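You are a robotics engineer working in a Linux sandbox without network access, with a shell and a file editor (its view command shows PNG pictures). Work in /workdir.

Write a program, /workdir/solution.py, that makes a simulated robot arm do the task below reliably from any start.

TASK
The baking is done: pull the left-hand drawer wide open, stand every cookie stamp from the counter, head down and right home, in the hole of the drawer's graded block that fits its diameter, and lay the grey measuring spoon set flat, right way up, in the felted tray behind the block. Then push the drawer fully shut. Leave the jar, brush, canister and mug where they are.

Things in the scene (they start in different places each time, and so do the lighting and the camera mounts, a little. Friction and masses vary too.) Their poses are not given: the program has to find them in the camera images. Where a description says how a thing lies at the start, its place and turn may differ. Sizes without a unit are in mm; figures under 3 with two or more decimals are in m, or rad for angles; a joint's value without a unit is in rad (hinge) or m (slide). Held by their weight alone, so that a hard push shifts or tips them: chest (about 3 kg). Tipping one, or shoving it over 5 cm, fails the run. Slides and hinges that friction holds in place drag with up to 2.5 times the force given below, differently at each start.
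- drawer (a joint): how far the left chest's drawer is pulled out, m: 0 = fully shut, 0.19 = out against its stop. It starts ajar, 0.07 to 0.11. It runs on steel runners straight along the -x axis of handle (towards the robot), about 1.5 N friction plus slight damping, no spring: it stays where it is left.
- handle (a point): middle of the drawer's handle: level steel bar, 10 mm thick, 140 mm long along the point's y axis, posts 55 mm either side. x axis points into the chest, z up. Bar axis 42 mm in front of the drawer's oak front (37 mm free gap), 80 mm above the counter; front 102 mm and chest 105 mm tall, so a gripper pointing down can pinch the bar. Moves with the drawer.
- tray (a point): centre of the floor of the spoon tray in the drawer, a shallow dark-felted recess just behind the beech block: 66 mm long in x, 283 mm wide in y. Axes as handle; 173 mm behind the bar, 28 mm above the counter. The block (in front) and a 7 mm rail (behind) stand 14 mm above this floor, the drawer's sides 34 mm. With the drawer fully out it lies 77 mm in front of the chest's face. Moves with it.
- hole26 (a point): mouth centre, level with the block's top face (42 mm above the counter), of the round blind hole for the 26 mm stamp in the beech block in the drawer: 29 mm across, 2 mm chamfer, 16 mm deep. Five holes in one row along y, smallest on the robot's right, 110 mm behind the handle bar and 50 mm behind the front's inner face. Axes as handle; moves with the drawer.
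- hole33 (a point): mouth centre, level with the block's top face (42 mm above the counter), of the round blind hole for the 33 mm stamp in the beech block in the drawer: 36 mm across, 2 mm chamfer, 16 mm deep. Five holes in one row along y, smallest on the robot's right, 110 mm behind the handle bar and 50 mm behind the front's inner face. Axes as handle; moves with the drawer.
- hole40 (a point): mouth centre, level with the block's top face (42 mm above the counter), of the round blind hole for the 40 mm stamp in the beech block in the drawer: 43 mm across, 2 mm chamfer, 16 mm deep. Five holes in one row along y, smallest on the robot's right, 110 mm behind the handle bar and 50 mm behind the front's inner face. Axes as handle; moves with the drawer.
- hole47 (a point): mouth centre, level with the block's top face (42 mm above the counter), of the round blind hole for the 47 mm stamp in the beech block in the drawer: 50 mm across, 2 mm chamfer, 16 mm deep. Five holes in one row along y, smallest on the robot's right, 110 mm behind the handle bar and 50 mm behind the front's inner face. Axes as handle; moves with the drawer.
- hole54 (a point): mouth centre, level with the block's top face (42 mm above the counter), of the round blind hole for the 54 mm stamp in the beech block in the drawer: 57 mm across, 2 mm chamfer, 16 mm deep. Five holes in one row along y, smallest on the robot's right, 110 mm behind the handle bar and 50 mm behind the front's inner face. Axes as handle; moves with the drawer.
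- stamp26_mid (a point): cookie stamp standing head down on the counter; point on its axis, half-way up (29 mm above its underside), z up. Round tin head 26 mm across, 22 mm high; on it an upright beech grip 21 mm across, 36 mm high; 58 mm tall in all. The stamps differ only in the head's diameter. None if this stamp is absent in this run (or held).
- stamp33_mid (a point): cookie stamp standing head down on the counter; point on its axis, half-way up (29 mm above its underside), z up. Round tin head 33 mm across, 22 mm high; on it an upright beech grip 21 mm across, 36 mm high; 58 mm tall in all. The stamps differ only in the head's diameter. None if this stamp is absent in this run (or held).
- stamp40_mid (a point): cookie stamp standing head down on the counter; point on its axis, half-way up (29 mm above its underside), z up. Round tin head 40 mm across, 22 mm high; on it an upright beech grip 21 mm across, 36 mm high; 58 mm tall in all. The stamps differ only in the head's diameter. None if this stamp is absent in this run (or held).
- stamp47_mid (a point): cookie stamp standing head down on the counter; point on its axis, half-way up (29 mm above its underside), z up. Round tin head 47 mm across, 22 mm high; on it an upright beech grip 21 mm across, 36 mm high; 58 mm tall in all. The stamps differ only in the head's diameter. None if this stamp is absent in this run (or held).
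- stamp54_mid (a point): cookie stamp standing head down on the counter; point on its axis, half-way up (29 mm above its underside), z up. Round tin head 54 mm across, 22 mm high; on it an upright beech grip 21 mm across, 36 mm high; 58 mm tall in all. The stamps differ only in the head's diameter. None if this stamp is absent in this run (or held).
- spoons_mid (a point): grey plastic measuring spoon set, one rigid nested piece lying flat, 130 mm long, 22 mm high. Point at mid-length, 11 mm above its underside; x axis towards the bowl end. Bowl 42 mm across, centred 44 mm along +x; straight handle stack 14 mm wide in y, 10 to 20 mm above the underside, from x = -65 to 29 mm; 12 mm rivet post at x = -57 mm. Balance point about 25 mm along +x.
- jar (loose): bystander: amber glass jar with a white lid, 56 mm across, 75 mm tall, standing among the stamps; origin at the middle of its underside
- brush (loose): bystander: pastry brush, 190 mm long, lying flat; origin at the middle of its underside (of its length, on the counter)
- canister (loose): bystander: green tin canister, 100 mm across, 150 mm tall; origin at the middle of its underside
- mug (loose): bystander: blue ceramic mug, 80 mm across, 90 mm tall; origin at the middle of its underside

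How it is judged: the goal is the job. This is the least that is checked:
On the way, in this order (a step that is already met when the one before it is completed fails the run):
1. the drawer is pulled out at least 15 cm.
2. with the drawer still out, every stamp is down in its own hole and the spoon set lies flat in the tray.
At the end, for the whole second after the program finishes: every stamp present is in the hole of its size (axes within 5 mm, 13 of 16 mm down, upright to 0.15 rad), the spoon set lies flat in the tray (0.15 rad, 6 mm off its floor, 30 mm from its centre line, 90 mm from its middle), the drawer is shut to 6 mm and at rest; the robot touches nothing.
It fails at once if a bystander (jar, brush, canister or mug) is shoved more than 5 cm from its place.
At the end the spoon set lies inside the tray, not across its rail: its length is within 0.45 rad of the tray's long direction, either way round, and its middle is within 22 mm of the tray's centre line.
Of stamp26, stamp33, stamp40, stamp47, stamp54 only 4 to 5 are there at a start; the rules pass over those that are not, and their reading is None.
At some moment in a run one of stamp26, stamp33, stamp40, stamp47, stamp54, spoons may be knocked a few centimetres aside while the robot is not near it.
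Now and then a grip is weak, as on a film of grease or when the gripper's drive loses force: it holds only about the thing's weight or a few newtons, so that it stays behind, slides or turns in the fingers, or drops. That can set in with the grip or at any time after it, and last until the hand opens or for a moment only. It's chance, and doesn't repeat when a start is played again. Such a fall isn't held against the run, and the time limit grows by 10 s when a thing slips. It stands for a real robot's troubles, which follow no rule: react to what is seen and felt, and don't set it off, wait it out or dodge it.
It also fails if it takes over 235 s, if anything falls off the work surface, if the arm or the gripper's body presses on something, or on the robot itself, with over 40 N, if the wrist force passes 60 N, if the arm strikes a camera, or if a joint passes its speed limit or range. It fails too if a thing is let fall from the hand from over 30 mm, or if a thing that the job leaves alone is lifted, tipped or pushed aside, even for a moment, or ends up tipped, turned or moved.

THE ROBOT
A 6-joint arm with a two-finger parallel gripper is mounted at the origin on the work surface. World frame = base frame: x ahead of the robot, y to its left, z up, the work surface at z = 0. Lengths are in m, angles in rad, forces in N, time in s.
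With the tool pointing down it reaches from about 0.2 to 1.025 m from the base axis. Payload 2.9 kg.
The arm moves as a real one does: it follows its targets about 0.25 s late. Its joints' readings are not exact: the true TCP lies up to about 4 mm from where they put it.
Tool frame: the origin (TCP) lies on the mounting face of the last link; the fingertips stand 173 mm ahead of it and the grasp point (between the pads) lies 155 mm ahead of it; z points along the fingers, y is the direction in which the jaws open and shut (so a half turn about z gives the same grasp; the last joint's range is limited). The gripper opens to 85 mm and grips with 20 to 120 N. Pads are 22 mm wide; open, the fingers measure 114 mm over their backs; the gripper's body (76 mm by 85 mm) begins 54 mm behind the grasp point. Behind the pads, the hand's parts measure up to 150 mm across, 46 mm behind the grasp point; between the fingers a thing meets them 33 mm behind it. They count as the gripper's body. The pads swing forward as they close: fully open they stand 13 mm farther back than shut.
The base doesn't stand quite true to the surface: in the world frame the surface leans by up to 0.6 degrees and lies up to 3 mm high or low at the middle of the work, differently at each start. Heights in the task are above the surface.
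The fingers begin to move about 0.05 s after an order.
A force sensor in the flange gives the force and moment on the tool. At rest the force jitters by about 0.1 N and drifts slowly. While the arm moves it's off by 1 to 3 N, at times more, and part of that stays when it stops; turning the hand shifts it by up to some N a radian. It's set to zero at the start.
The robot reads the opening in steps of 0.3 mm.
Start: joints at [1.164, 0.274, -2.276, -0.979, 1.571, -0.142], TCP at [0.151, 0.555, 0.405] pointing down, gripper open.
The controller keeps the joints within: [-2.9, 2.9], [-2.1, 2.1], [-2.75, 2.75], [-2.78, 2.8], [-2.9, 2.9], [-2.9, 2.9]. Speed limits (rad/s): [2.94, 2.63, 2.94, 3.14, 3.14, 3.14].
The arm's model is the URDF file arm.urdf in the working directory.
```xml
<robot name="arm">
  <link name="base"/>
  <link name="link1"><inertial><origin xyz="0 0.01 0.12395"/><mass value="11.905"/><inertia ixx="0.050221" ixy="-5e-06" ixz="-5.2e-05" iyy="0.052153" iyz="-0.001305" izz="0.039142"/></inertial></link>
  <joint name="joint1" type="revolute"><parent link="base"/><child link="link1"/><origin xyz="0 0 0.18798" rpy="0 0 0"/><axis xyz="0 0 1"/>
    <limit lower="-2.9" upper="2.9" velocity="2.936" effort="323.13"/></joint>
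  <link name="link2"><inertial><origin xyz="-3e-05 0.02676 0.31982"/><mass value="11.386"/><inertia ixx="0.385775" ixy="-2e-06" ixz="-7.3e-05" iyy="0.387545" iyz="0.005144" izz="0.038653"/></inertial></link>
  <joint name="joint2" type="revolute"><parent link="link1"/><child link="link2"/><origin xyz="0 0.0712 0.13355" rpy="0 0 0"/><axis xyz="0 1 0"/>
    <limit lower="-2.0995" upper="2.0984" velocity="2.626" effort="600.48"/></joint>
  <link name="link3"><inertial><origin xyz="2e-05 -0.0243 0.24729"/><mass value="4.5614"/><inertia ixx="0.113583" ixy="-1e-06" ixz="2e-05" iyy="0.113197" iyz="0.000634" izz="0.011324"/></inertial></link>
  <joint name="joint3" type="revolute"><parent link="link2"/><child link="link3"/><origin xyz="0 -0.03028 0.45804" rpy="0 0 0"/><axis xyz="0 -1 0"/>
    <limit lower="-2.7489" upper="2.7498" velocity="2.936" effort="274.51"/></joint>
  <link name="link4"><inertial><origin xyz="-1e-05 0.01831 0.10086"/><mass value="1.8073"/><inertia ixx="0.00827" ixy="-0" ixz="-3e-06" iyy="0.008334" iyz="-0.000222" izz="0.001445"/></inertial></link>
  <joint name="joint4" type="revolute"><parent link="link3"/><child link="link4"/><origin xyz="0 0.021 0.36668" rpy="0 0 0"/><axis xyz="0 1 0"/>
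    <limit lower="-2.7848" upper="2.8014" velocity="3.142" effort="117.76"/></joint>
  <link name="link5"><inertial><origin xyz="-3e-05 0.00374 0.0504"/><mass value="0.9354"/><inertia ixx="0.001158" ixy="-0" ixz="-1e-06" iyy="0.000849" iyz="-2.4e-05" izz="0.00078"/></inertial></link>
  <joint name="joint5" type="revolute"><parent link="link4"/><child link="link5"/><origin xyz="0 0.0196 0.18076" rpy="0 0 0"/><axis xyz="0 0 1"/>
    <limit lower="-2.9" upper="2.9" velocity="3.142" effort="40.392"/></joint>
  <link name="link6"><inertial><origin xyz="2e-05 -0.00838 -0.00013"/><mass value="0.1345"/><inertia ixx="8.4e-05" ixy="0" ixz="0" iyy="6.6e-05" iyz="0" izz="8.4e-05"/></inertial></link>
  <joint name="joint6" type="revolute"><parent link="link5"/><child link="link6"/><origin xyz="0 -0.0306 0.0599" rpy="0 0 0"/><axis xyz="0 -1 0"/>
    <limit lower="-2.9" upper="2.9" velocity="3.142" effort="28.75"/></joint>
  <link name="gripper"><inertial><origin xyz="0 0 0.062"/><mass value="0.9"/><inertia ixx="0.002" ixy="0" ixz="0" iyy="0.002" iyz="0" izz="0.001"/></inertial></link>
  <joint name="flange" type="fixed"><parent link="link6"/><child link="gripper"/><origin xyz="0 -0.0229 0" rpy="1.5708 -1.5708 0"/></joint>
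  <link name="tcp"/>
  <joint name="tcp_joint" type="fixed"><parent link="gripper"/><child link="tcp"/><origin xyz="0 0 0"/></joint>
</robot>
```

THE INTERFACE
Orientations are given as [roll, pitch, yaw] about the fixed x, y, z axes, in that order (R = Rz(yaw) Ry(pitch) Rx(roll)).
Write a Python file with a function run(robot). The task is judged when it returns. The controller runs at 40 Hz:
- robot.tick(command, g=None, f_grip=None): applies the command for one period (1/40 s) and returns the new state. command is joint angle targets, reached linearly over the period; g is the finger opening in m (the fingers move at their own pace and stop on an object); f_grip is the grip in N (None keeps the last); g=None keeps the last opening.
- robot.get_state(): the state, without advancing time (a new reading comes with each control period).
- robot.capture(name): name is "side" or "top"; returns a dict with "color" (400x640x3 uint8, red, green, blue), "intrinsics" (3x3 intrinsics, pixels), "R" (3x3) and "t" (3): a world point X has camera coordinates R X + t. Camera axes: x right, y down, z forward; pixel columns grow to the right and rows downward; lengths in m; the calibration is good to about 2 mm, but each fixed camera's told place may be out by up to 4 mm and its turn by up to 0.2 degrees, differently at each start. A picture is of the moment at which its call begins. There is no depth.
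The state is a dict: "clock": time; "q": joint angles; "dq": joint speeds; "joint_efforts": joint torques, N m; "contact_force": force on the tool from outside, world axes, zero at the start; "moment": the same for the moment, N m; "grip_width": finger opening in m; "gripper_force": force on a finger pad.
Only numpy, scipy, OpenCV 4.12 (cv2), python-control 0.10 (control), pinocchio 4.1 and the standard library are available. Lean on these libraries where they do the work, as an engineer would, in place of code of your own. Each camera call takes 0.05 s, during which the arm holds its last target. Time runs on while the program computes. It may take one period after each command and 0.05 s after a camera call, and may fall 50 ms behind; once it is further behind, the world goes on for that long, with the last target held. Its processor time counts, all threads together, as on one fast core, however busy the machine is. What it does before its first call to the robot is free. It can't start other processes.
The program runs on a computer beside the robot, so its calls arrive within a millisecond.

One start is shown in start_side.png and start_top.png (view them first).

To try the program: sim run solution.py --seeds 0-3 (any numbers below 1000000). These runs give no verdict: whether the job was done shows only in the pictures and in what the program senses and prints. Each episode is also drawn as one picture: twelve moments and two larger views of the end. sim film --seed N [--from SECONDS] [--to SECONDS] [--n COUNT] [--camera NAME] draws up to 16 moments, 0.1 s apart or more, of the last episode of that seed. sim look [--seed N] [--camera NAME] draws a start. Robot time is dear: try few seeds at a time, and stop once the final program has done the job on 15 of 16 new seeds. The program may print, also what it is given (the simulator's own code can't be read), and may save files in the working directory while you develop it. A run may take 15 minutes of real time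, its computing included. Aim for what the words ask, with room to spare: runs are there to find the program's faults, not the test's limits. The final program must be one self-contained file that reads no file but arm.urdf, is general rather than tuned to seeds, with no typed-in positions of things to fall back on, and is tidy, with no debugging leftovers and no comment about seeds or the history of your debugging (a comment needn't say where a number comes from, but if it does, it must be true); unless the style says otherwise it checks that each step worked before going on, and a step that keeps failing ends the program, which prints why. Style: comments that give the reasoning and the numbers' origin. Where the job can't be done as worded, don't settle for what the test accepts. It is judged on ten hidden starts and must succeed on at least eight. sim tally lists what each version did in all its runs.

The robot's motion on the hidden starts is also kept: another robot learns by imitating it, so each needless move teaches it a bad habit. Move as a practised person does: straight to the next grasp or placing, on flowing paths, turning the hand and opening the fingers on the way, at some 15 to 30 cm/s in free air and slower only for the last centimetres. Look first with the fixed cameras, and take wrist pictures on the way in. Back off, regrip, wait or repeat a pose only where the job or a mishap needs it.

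```bash
cd /workdir; ls -la; sim --help; cat arm.urdf | head -5; nproc; python3 -V
```

View /workdir/start_side.png

View /workdir/start_top.png

```text
total 752
drwxr-xr-x  3 agent agent   4096 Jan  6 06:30 .
drwxr-xr-x 23 root  root    4096 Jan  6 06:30 ..
-rw-r--r--  1 agent agent   3054 Jan  1  1970 arm.urdf
drwxr-xr-x  2 agent agent   4096 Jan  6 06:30 pics
-rw-r--r--  1 agent agent 347955 Jan  1  1970 start_side.png
-rw-r--r--  1 agent agent 404553 Jan  1  1970 start_top.png
usage: sim [-h] {run,look,film,tally} ...

positional arguments:
  {run,look,film,tally}

options:
  -h, --help            show this help message and exit
<robot name="arm">
  <link name="base"/>
  <link name="link1"><inertial><origin xyz="0 0.01 0.12395"/><mass value="11.905"/><inertia ixx="0.050221" ixy="-5e-06" ixz="-5.2e-05" iyy="0.052153" iyz="-0.001305" izz="0.039142"/></inertial></link>
  <joint name="joint1" type="revolute"><parent link="base"/><child link="link1"/><origin xyz="0 0 0.18798" rpy="0 0 0"/><axis xyz="0 0 1"/>
    <limit lower="-2.9" upper="2.9" velocity="2.936" effort="323.13"/></joint>
4
Python 3.13.15
```

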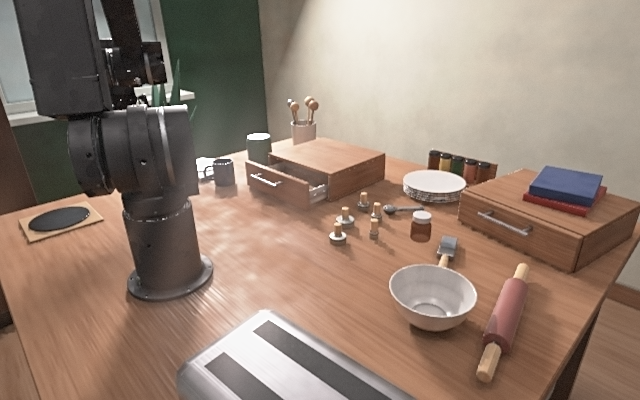

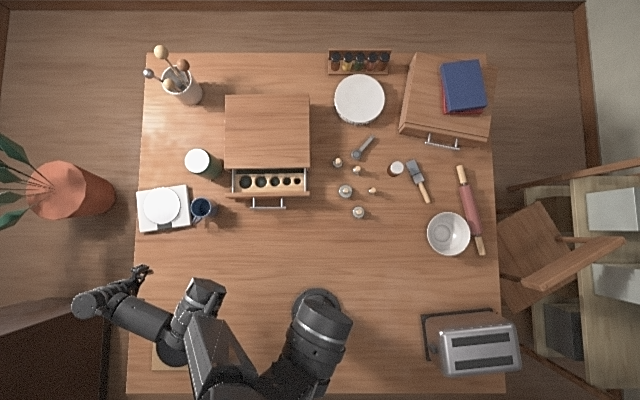

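```bash
cd /workdir; ls -la pics; for c in run look film tally; do sim $c --help; done; sim tally
```

```text
total 8
drwxr-xr-x 2 agent agent 4096 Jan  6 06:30 .
drwxr-xr-x 3 agent agent 4096 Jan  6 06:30 ..
usage: sim run [-h] [--seeds SEEDS] [--film] program

positional arguments:
  program

options:
  -h, --help     show this help message and exit
  --seeds SEEDS
  --film
usage: sim look [-h] [--seed SEED] [--camera CAMERA]

options:
  -h, --help       show this help message and exit
  --seed SEED
  --camera CAMERA
usage: sim film [-h] [--seed SEED] [--from START] [--to STOP] [--n N]
                [--camera CAMERA]

options:
  -h, --help       show this help message and exit
  --seed SEED
  --from START
  --to STOP
  --n N
  --camera CAMERA
usage: sim tally [-h] [program]

positional arguments:
  program

options:
  -h, --help  show this help message and exit
no runs yet
```

```bash
cd /workdir; mkdir -p dev data; cat > dev/grab.py <<'E'
import numpy as np, pickle, time, os
def run(robot):
    s=robot.get_state(); print(s)
    out=[]
    for i in range(3):
        for n in ('top','side'):
            out.append((n,robot.capture(n)))
    for n,c in out[:2]: print(n,c['intrinsics'],c['R'],c['t'],-np.array(c['R']).T@c['t'])
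    pickle.dump(out,open('data/g_%d.pkl'%len([f for f in os.listdir('data') if f.startswith('g_')]),'wb'))
E
time sim run dev/grab.py --seeds 0-1; ls -la data pics; time sim look --seed 5 --camera top; ls pics
```

```text
seed 0: ran (1.6 s)
  peaks (forces smoothed over 0.04 s; joint_speed as a share of its limit): {'wrist_N': 0.02, 'joint_speed': 0.0}
  printed:
    {'clock': 0.0, 'q': array([ 1.16369094,  0.27428948, -2.27617107, -0.97846532,  1.5708002 ,
           -0.14232508]), 'dq': array([ 0.00064711, -0.00017804, -0.0011898 ,  0.00032673, -0.00117456,
           -0.00026687]), 'joint_efforts': array([ 1.73771677e-02, -3.98504718e+01,  2.77087843e+01, -6.40854641e+00,
           -1.18787692e-02,  2.14599514e-02]), 'contact_force': array([0., 0., 0.]), 'moment': array([-6.50046425e-05, -9.14636088e-04,  5.53272882e-04]), 'gripper_force': 0.0, 'grip_width': 0.08536500000000001}
    top [[312.66329782   0.         319.54261657]
     [  0.         312.66329782 195.76184333]
     [  0.           0.           1.        ]] [[-0.0059015  -0.99997529 -0.00382019]
     [-0.98973618  0.00638648 -0.1427638 ]
     [ 0.14278467  0.00293846 -0.98974941]] [-0.0178676   0.49573626  1.24736211] [ 0.31243848 -0.02469849  1.30528086]
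    side [[391.48936735   0.         318.73907699]
     [  0.         391.48936735 198.05181451]
     [  0.           0.           1.        ]] [[ 0.72123599 -0.69266232  0.0061288 ]
     [-0.26772181 -0.28690431 -0.91978854]
     [ 0.63886124  0.66174378 -0.39236652]] [-0.37129064  0.19683017  0.94774867] [-0.28499599 -0.8278744   0.55518256]
seed 1: ran (1.6 s)
  peaks (forces smoothed over 0.04 s; joint_speed as a share of its limit): {'wrist_N': 0.05, 'joint_speed': 0.0}
  printed:
    {'clock': 0.0, 'q': array([ 1.16370821,  0.27429706, -2.27619218, -0.97847646,  1.570804  ,
           -0.14229432]), 'dq': array([-2.74467078e-04,  1.85198123e-04, -4.03933155e-04, -5.70292843e-05,
            1.12167601e-03,  5.43981815e-04]), 'joint_efforts': array([ -0.31204604, -39.48607732,  27.99623205,  -6.4087804 ,
             0.04231542,   0.04992157]), 'contact_force': array([0., 0., 0.]), 'moment': array([0.01060115, 0.00706703, 0.00399463]), 'gripper_force': 0.0, 'grip_width': 0.08536500000000001}
    top [[312.66329782   0.         319.54261657]
     [  0.         312.66329782 195.76184333]
     [  0.           0.           1.        ]] [[-2.00595039e-02 -9.99796612e-01 -2.08579148e-03]
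     [-9.89571930e-01  2.01519023e-02 -1.42622916e-01]
     [ 1.42635941e-01 -7.96904236e-04 -9.89774900e-01]] [0.00206149 0.49430094 1.2691261 ] [ 0.30816469 -0.00688866  1.3266521 ]
    side [[391.48936735   0.         318.73907699]
     [  0.         391.48936735 198.05181451]
     [  0.           0.           1.        ]] [[ 0.71143317 -0.70213023 -0.02959698]
     [-0.30933228 -0.27505859 -0.91030561]
     [ 0.63101219  0.65677691 -0.41287735]] [-0.35178372  0.21628764  0.94767995] [-0.28082224 -0.80992052  0.5777517 ]
2 run
data:
total 9016
drwxr-xr-x 2 agent agent    4096 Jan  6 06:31 .
drwxr-xr-x 5 agent agent    4096 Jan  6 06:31 ..
-rw-r--r-- 1 agent agent 4610144 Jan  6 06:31 g_0.pkl
-rw-r--r-- 1 agent agent 4610144 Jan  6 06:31 g_1.pkl

pics:
total 8
drwxr-xr-x 2 agent agent 4096 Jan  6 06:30 .
drwxr-xr-x 5 agent agent 4096 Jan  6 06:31 ..
picture: /workdir/pics/look_1.png
look_1.png

real	0m8.865s
user	0m0.049s
sys	0m0.013s

real	0m3.896s
user	0m0.043s
sys	0m0.024s
```

```bash
cd /workdir; cat > dev/v.py <<'E'
import pickle,cv2,numpy as np
o=pickle.load(open('data/g_0.pkl','rb'))
t=[c['color'].astype(float) for n,c in o if n=='top']; s=[c['color'].astype(float) for n,c in o if n=='side']
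print((t[0]-t[1]).std(),(s[0]-s[1]).std(), t[0].mean(), t[1].mean())
cv2.imwrite('pics/a.png',cv2.resize(t[0][80:250,200:440,::-1].astype('u1'),None,fx=6,fy=6,interpolation=cv2.INTER_CUBIC))
cv2.imwrite('pics/b.png',cv2.resize(s[0][120:280,230:470,::-1].astype('u1'),None,fx=6,fy=6,interpolation=cv2.INTER_CUBIC))
E
python3 dev/v.py
```

View /workdir/pics/a.png

View /workdir/pics/b.png

View /workdir/pics/look_1.png

```text
4.258106291708314 3.1717143957609717 115.21948307291666 115.21238802083333
```

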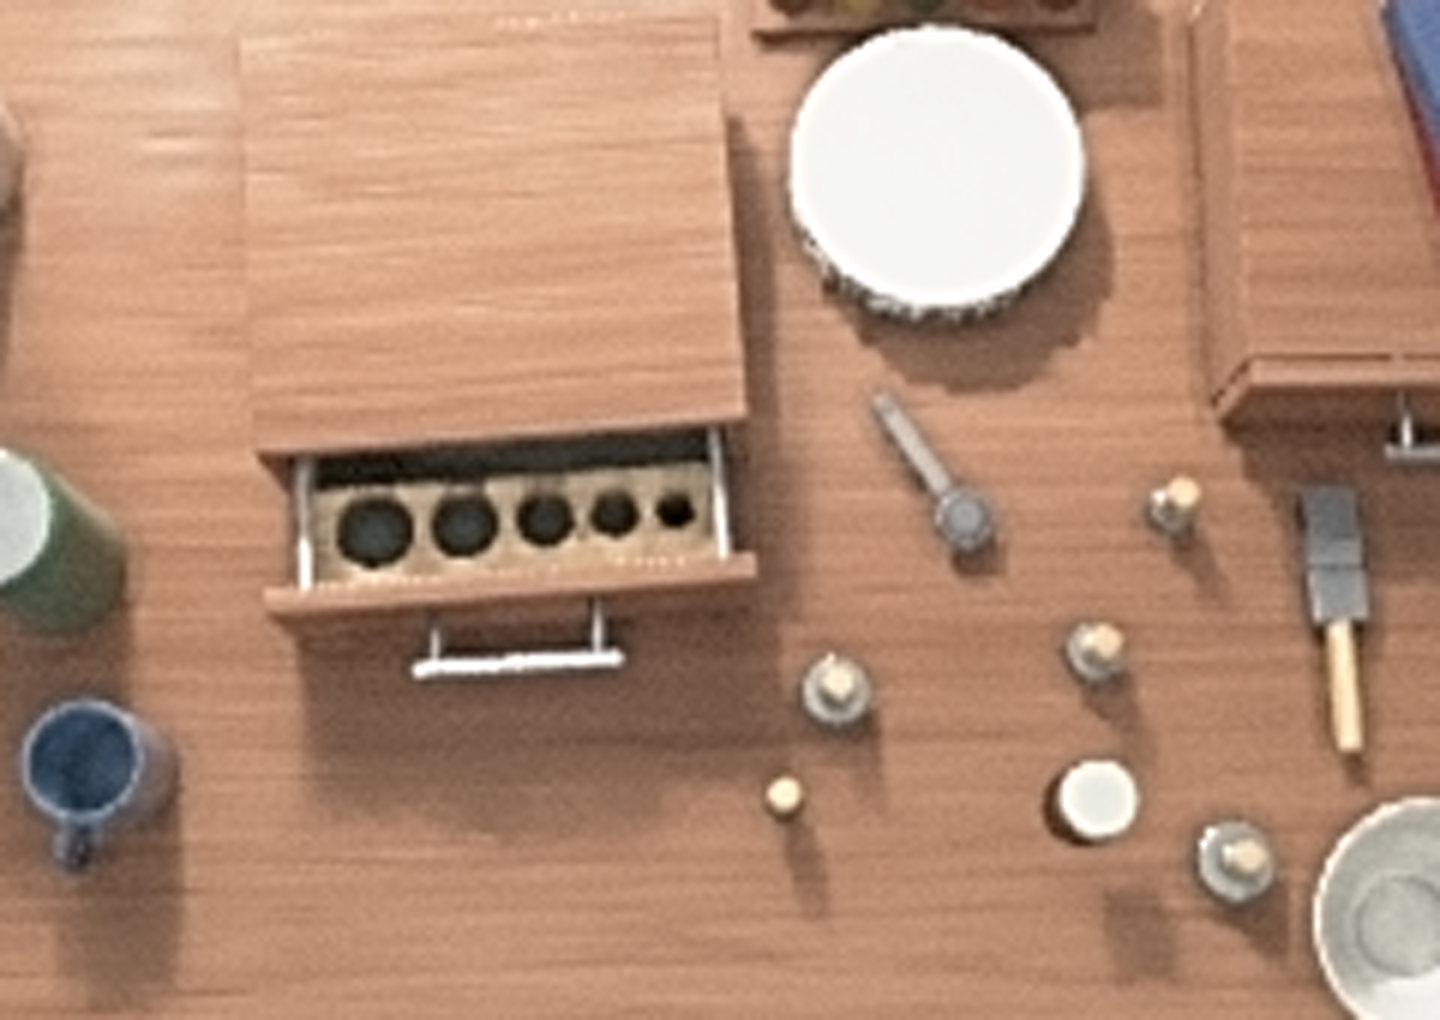

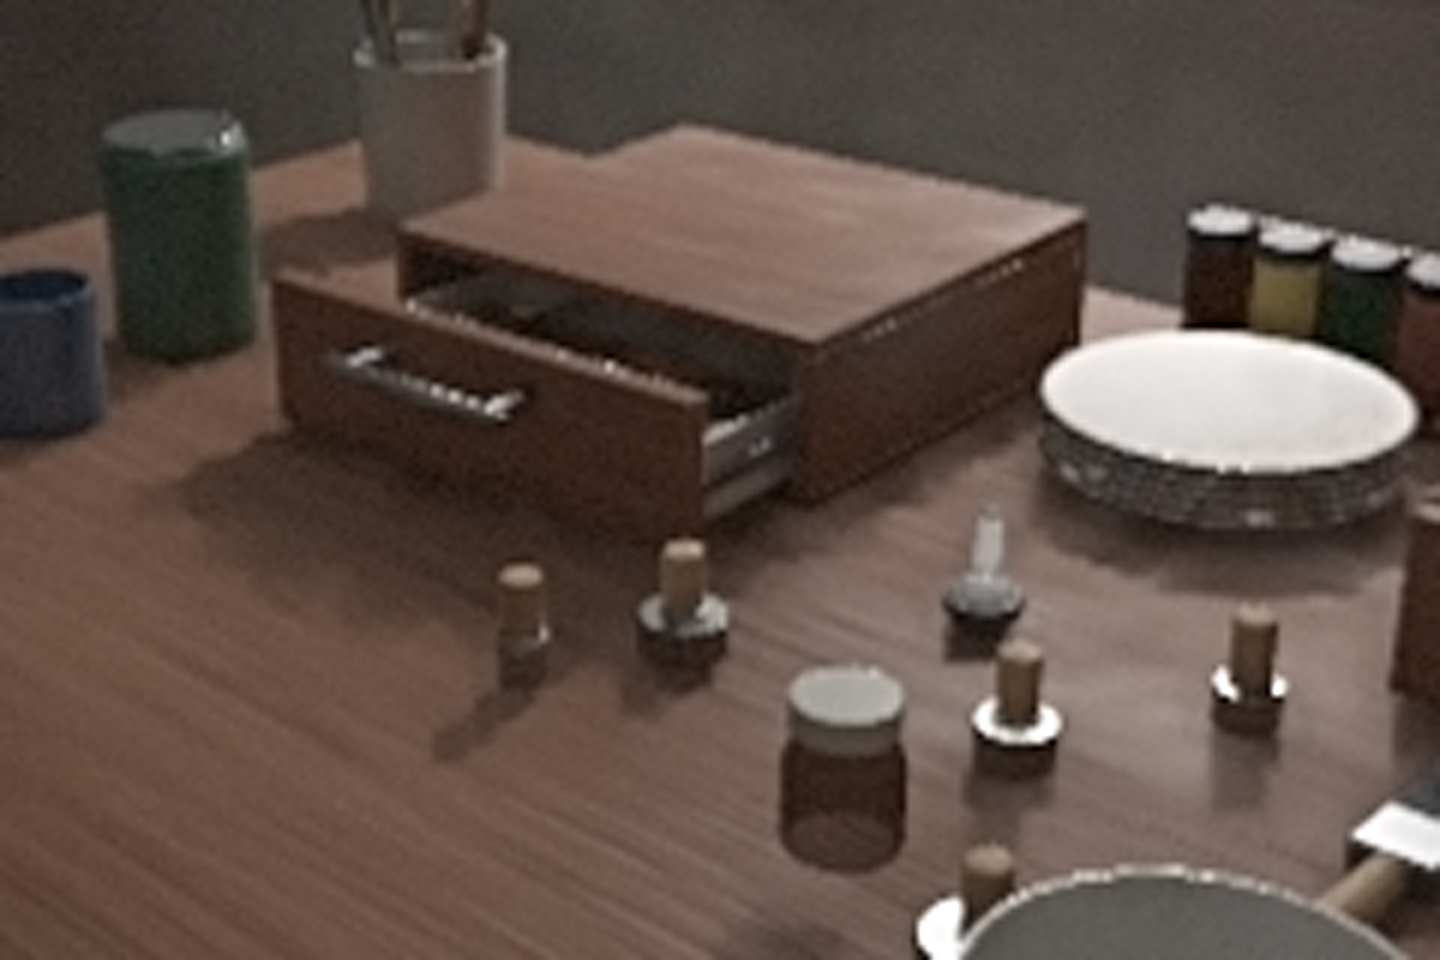

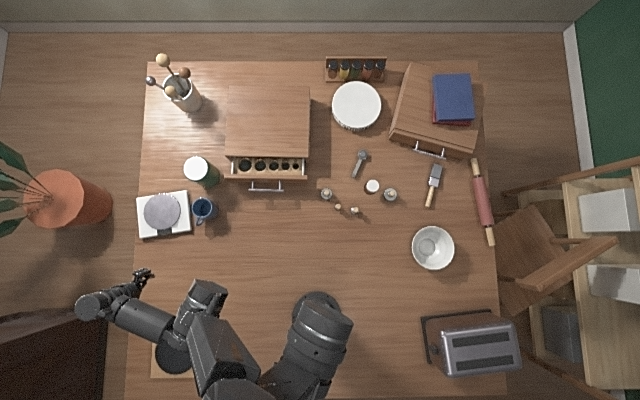

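```bash
cd /workdir; sed -i 's/    s=robot.get_state(); print(s)//; /for n,c in out\[:2\]/d' dev/grab.py; for s in $(seq 2 23); do sim run dev/grab.py --seeds $s >/dev/null; done; ls data
cat > dev/v.py <<'E'
import pickle,cv2,numpy as np
for b in range(2):
  T=[];S=[]
  for i in range(12*b,12*b+12):
    o=pickle.load(open(f'data/g_{i}.pkl','rb'))
    t=np.mean([c['color'] for n,c in o if n=='top'],0).astype('u1'); s=np.mean([c['color'] for n,c in o if n=='side'],0).astype('u1')
    T.append(cv2.resize(t[105:255,200:460,::-1],None,fx=2.5,fy=2.5,interpolation=cv2.INTER_CUBIC))
    S.append(cv2.resize(s[130:280,220:480,::-1],None,fx=2.5,fy=2.5,interpolation=cv2.INTER_CUBIC))
  for n,X in(('t',T),('s',S)):
    cv2.imwrite(f'pics/{n}{b}.png',np.vstack([np.hstack(X[3*r:3*r+3]) for r in range(4)]))
E
python3 dev/v.py
```

View /workdir/pics/t0.png

View /workdir/pics/t1.png

View /workdir/pics/s0.png

```text
g_0.pkl
g_1.pkl
g_10.pkl
g_11.pkl
g_12.pkl
g_13.pkl
g_14.pkl
g_15.pkl
g_16.pkl
g_17.pkl
g_18.pkl
g_19.pkl
g_2.pkl
g_20.pkl
g_21.pkl
g_22.pkl
g_23.pkl
g_3.pkl
g_4.pkl
g_5.pkl
g_6.pkl
g_7.pkl
g_8.pkl
g_9.pkl
```

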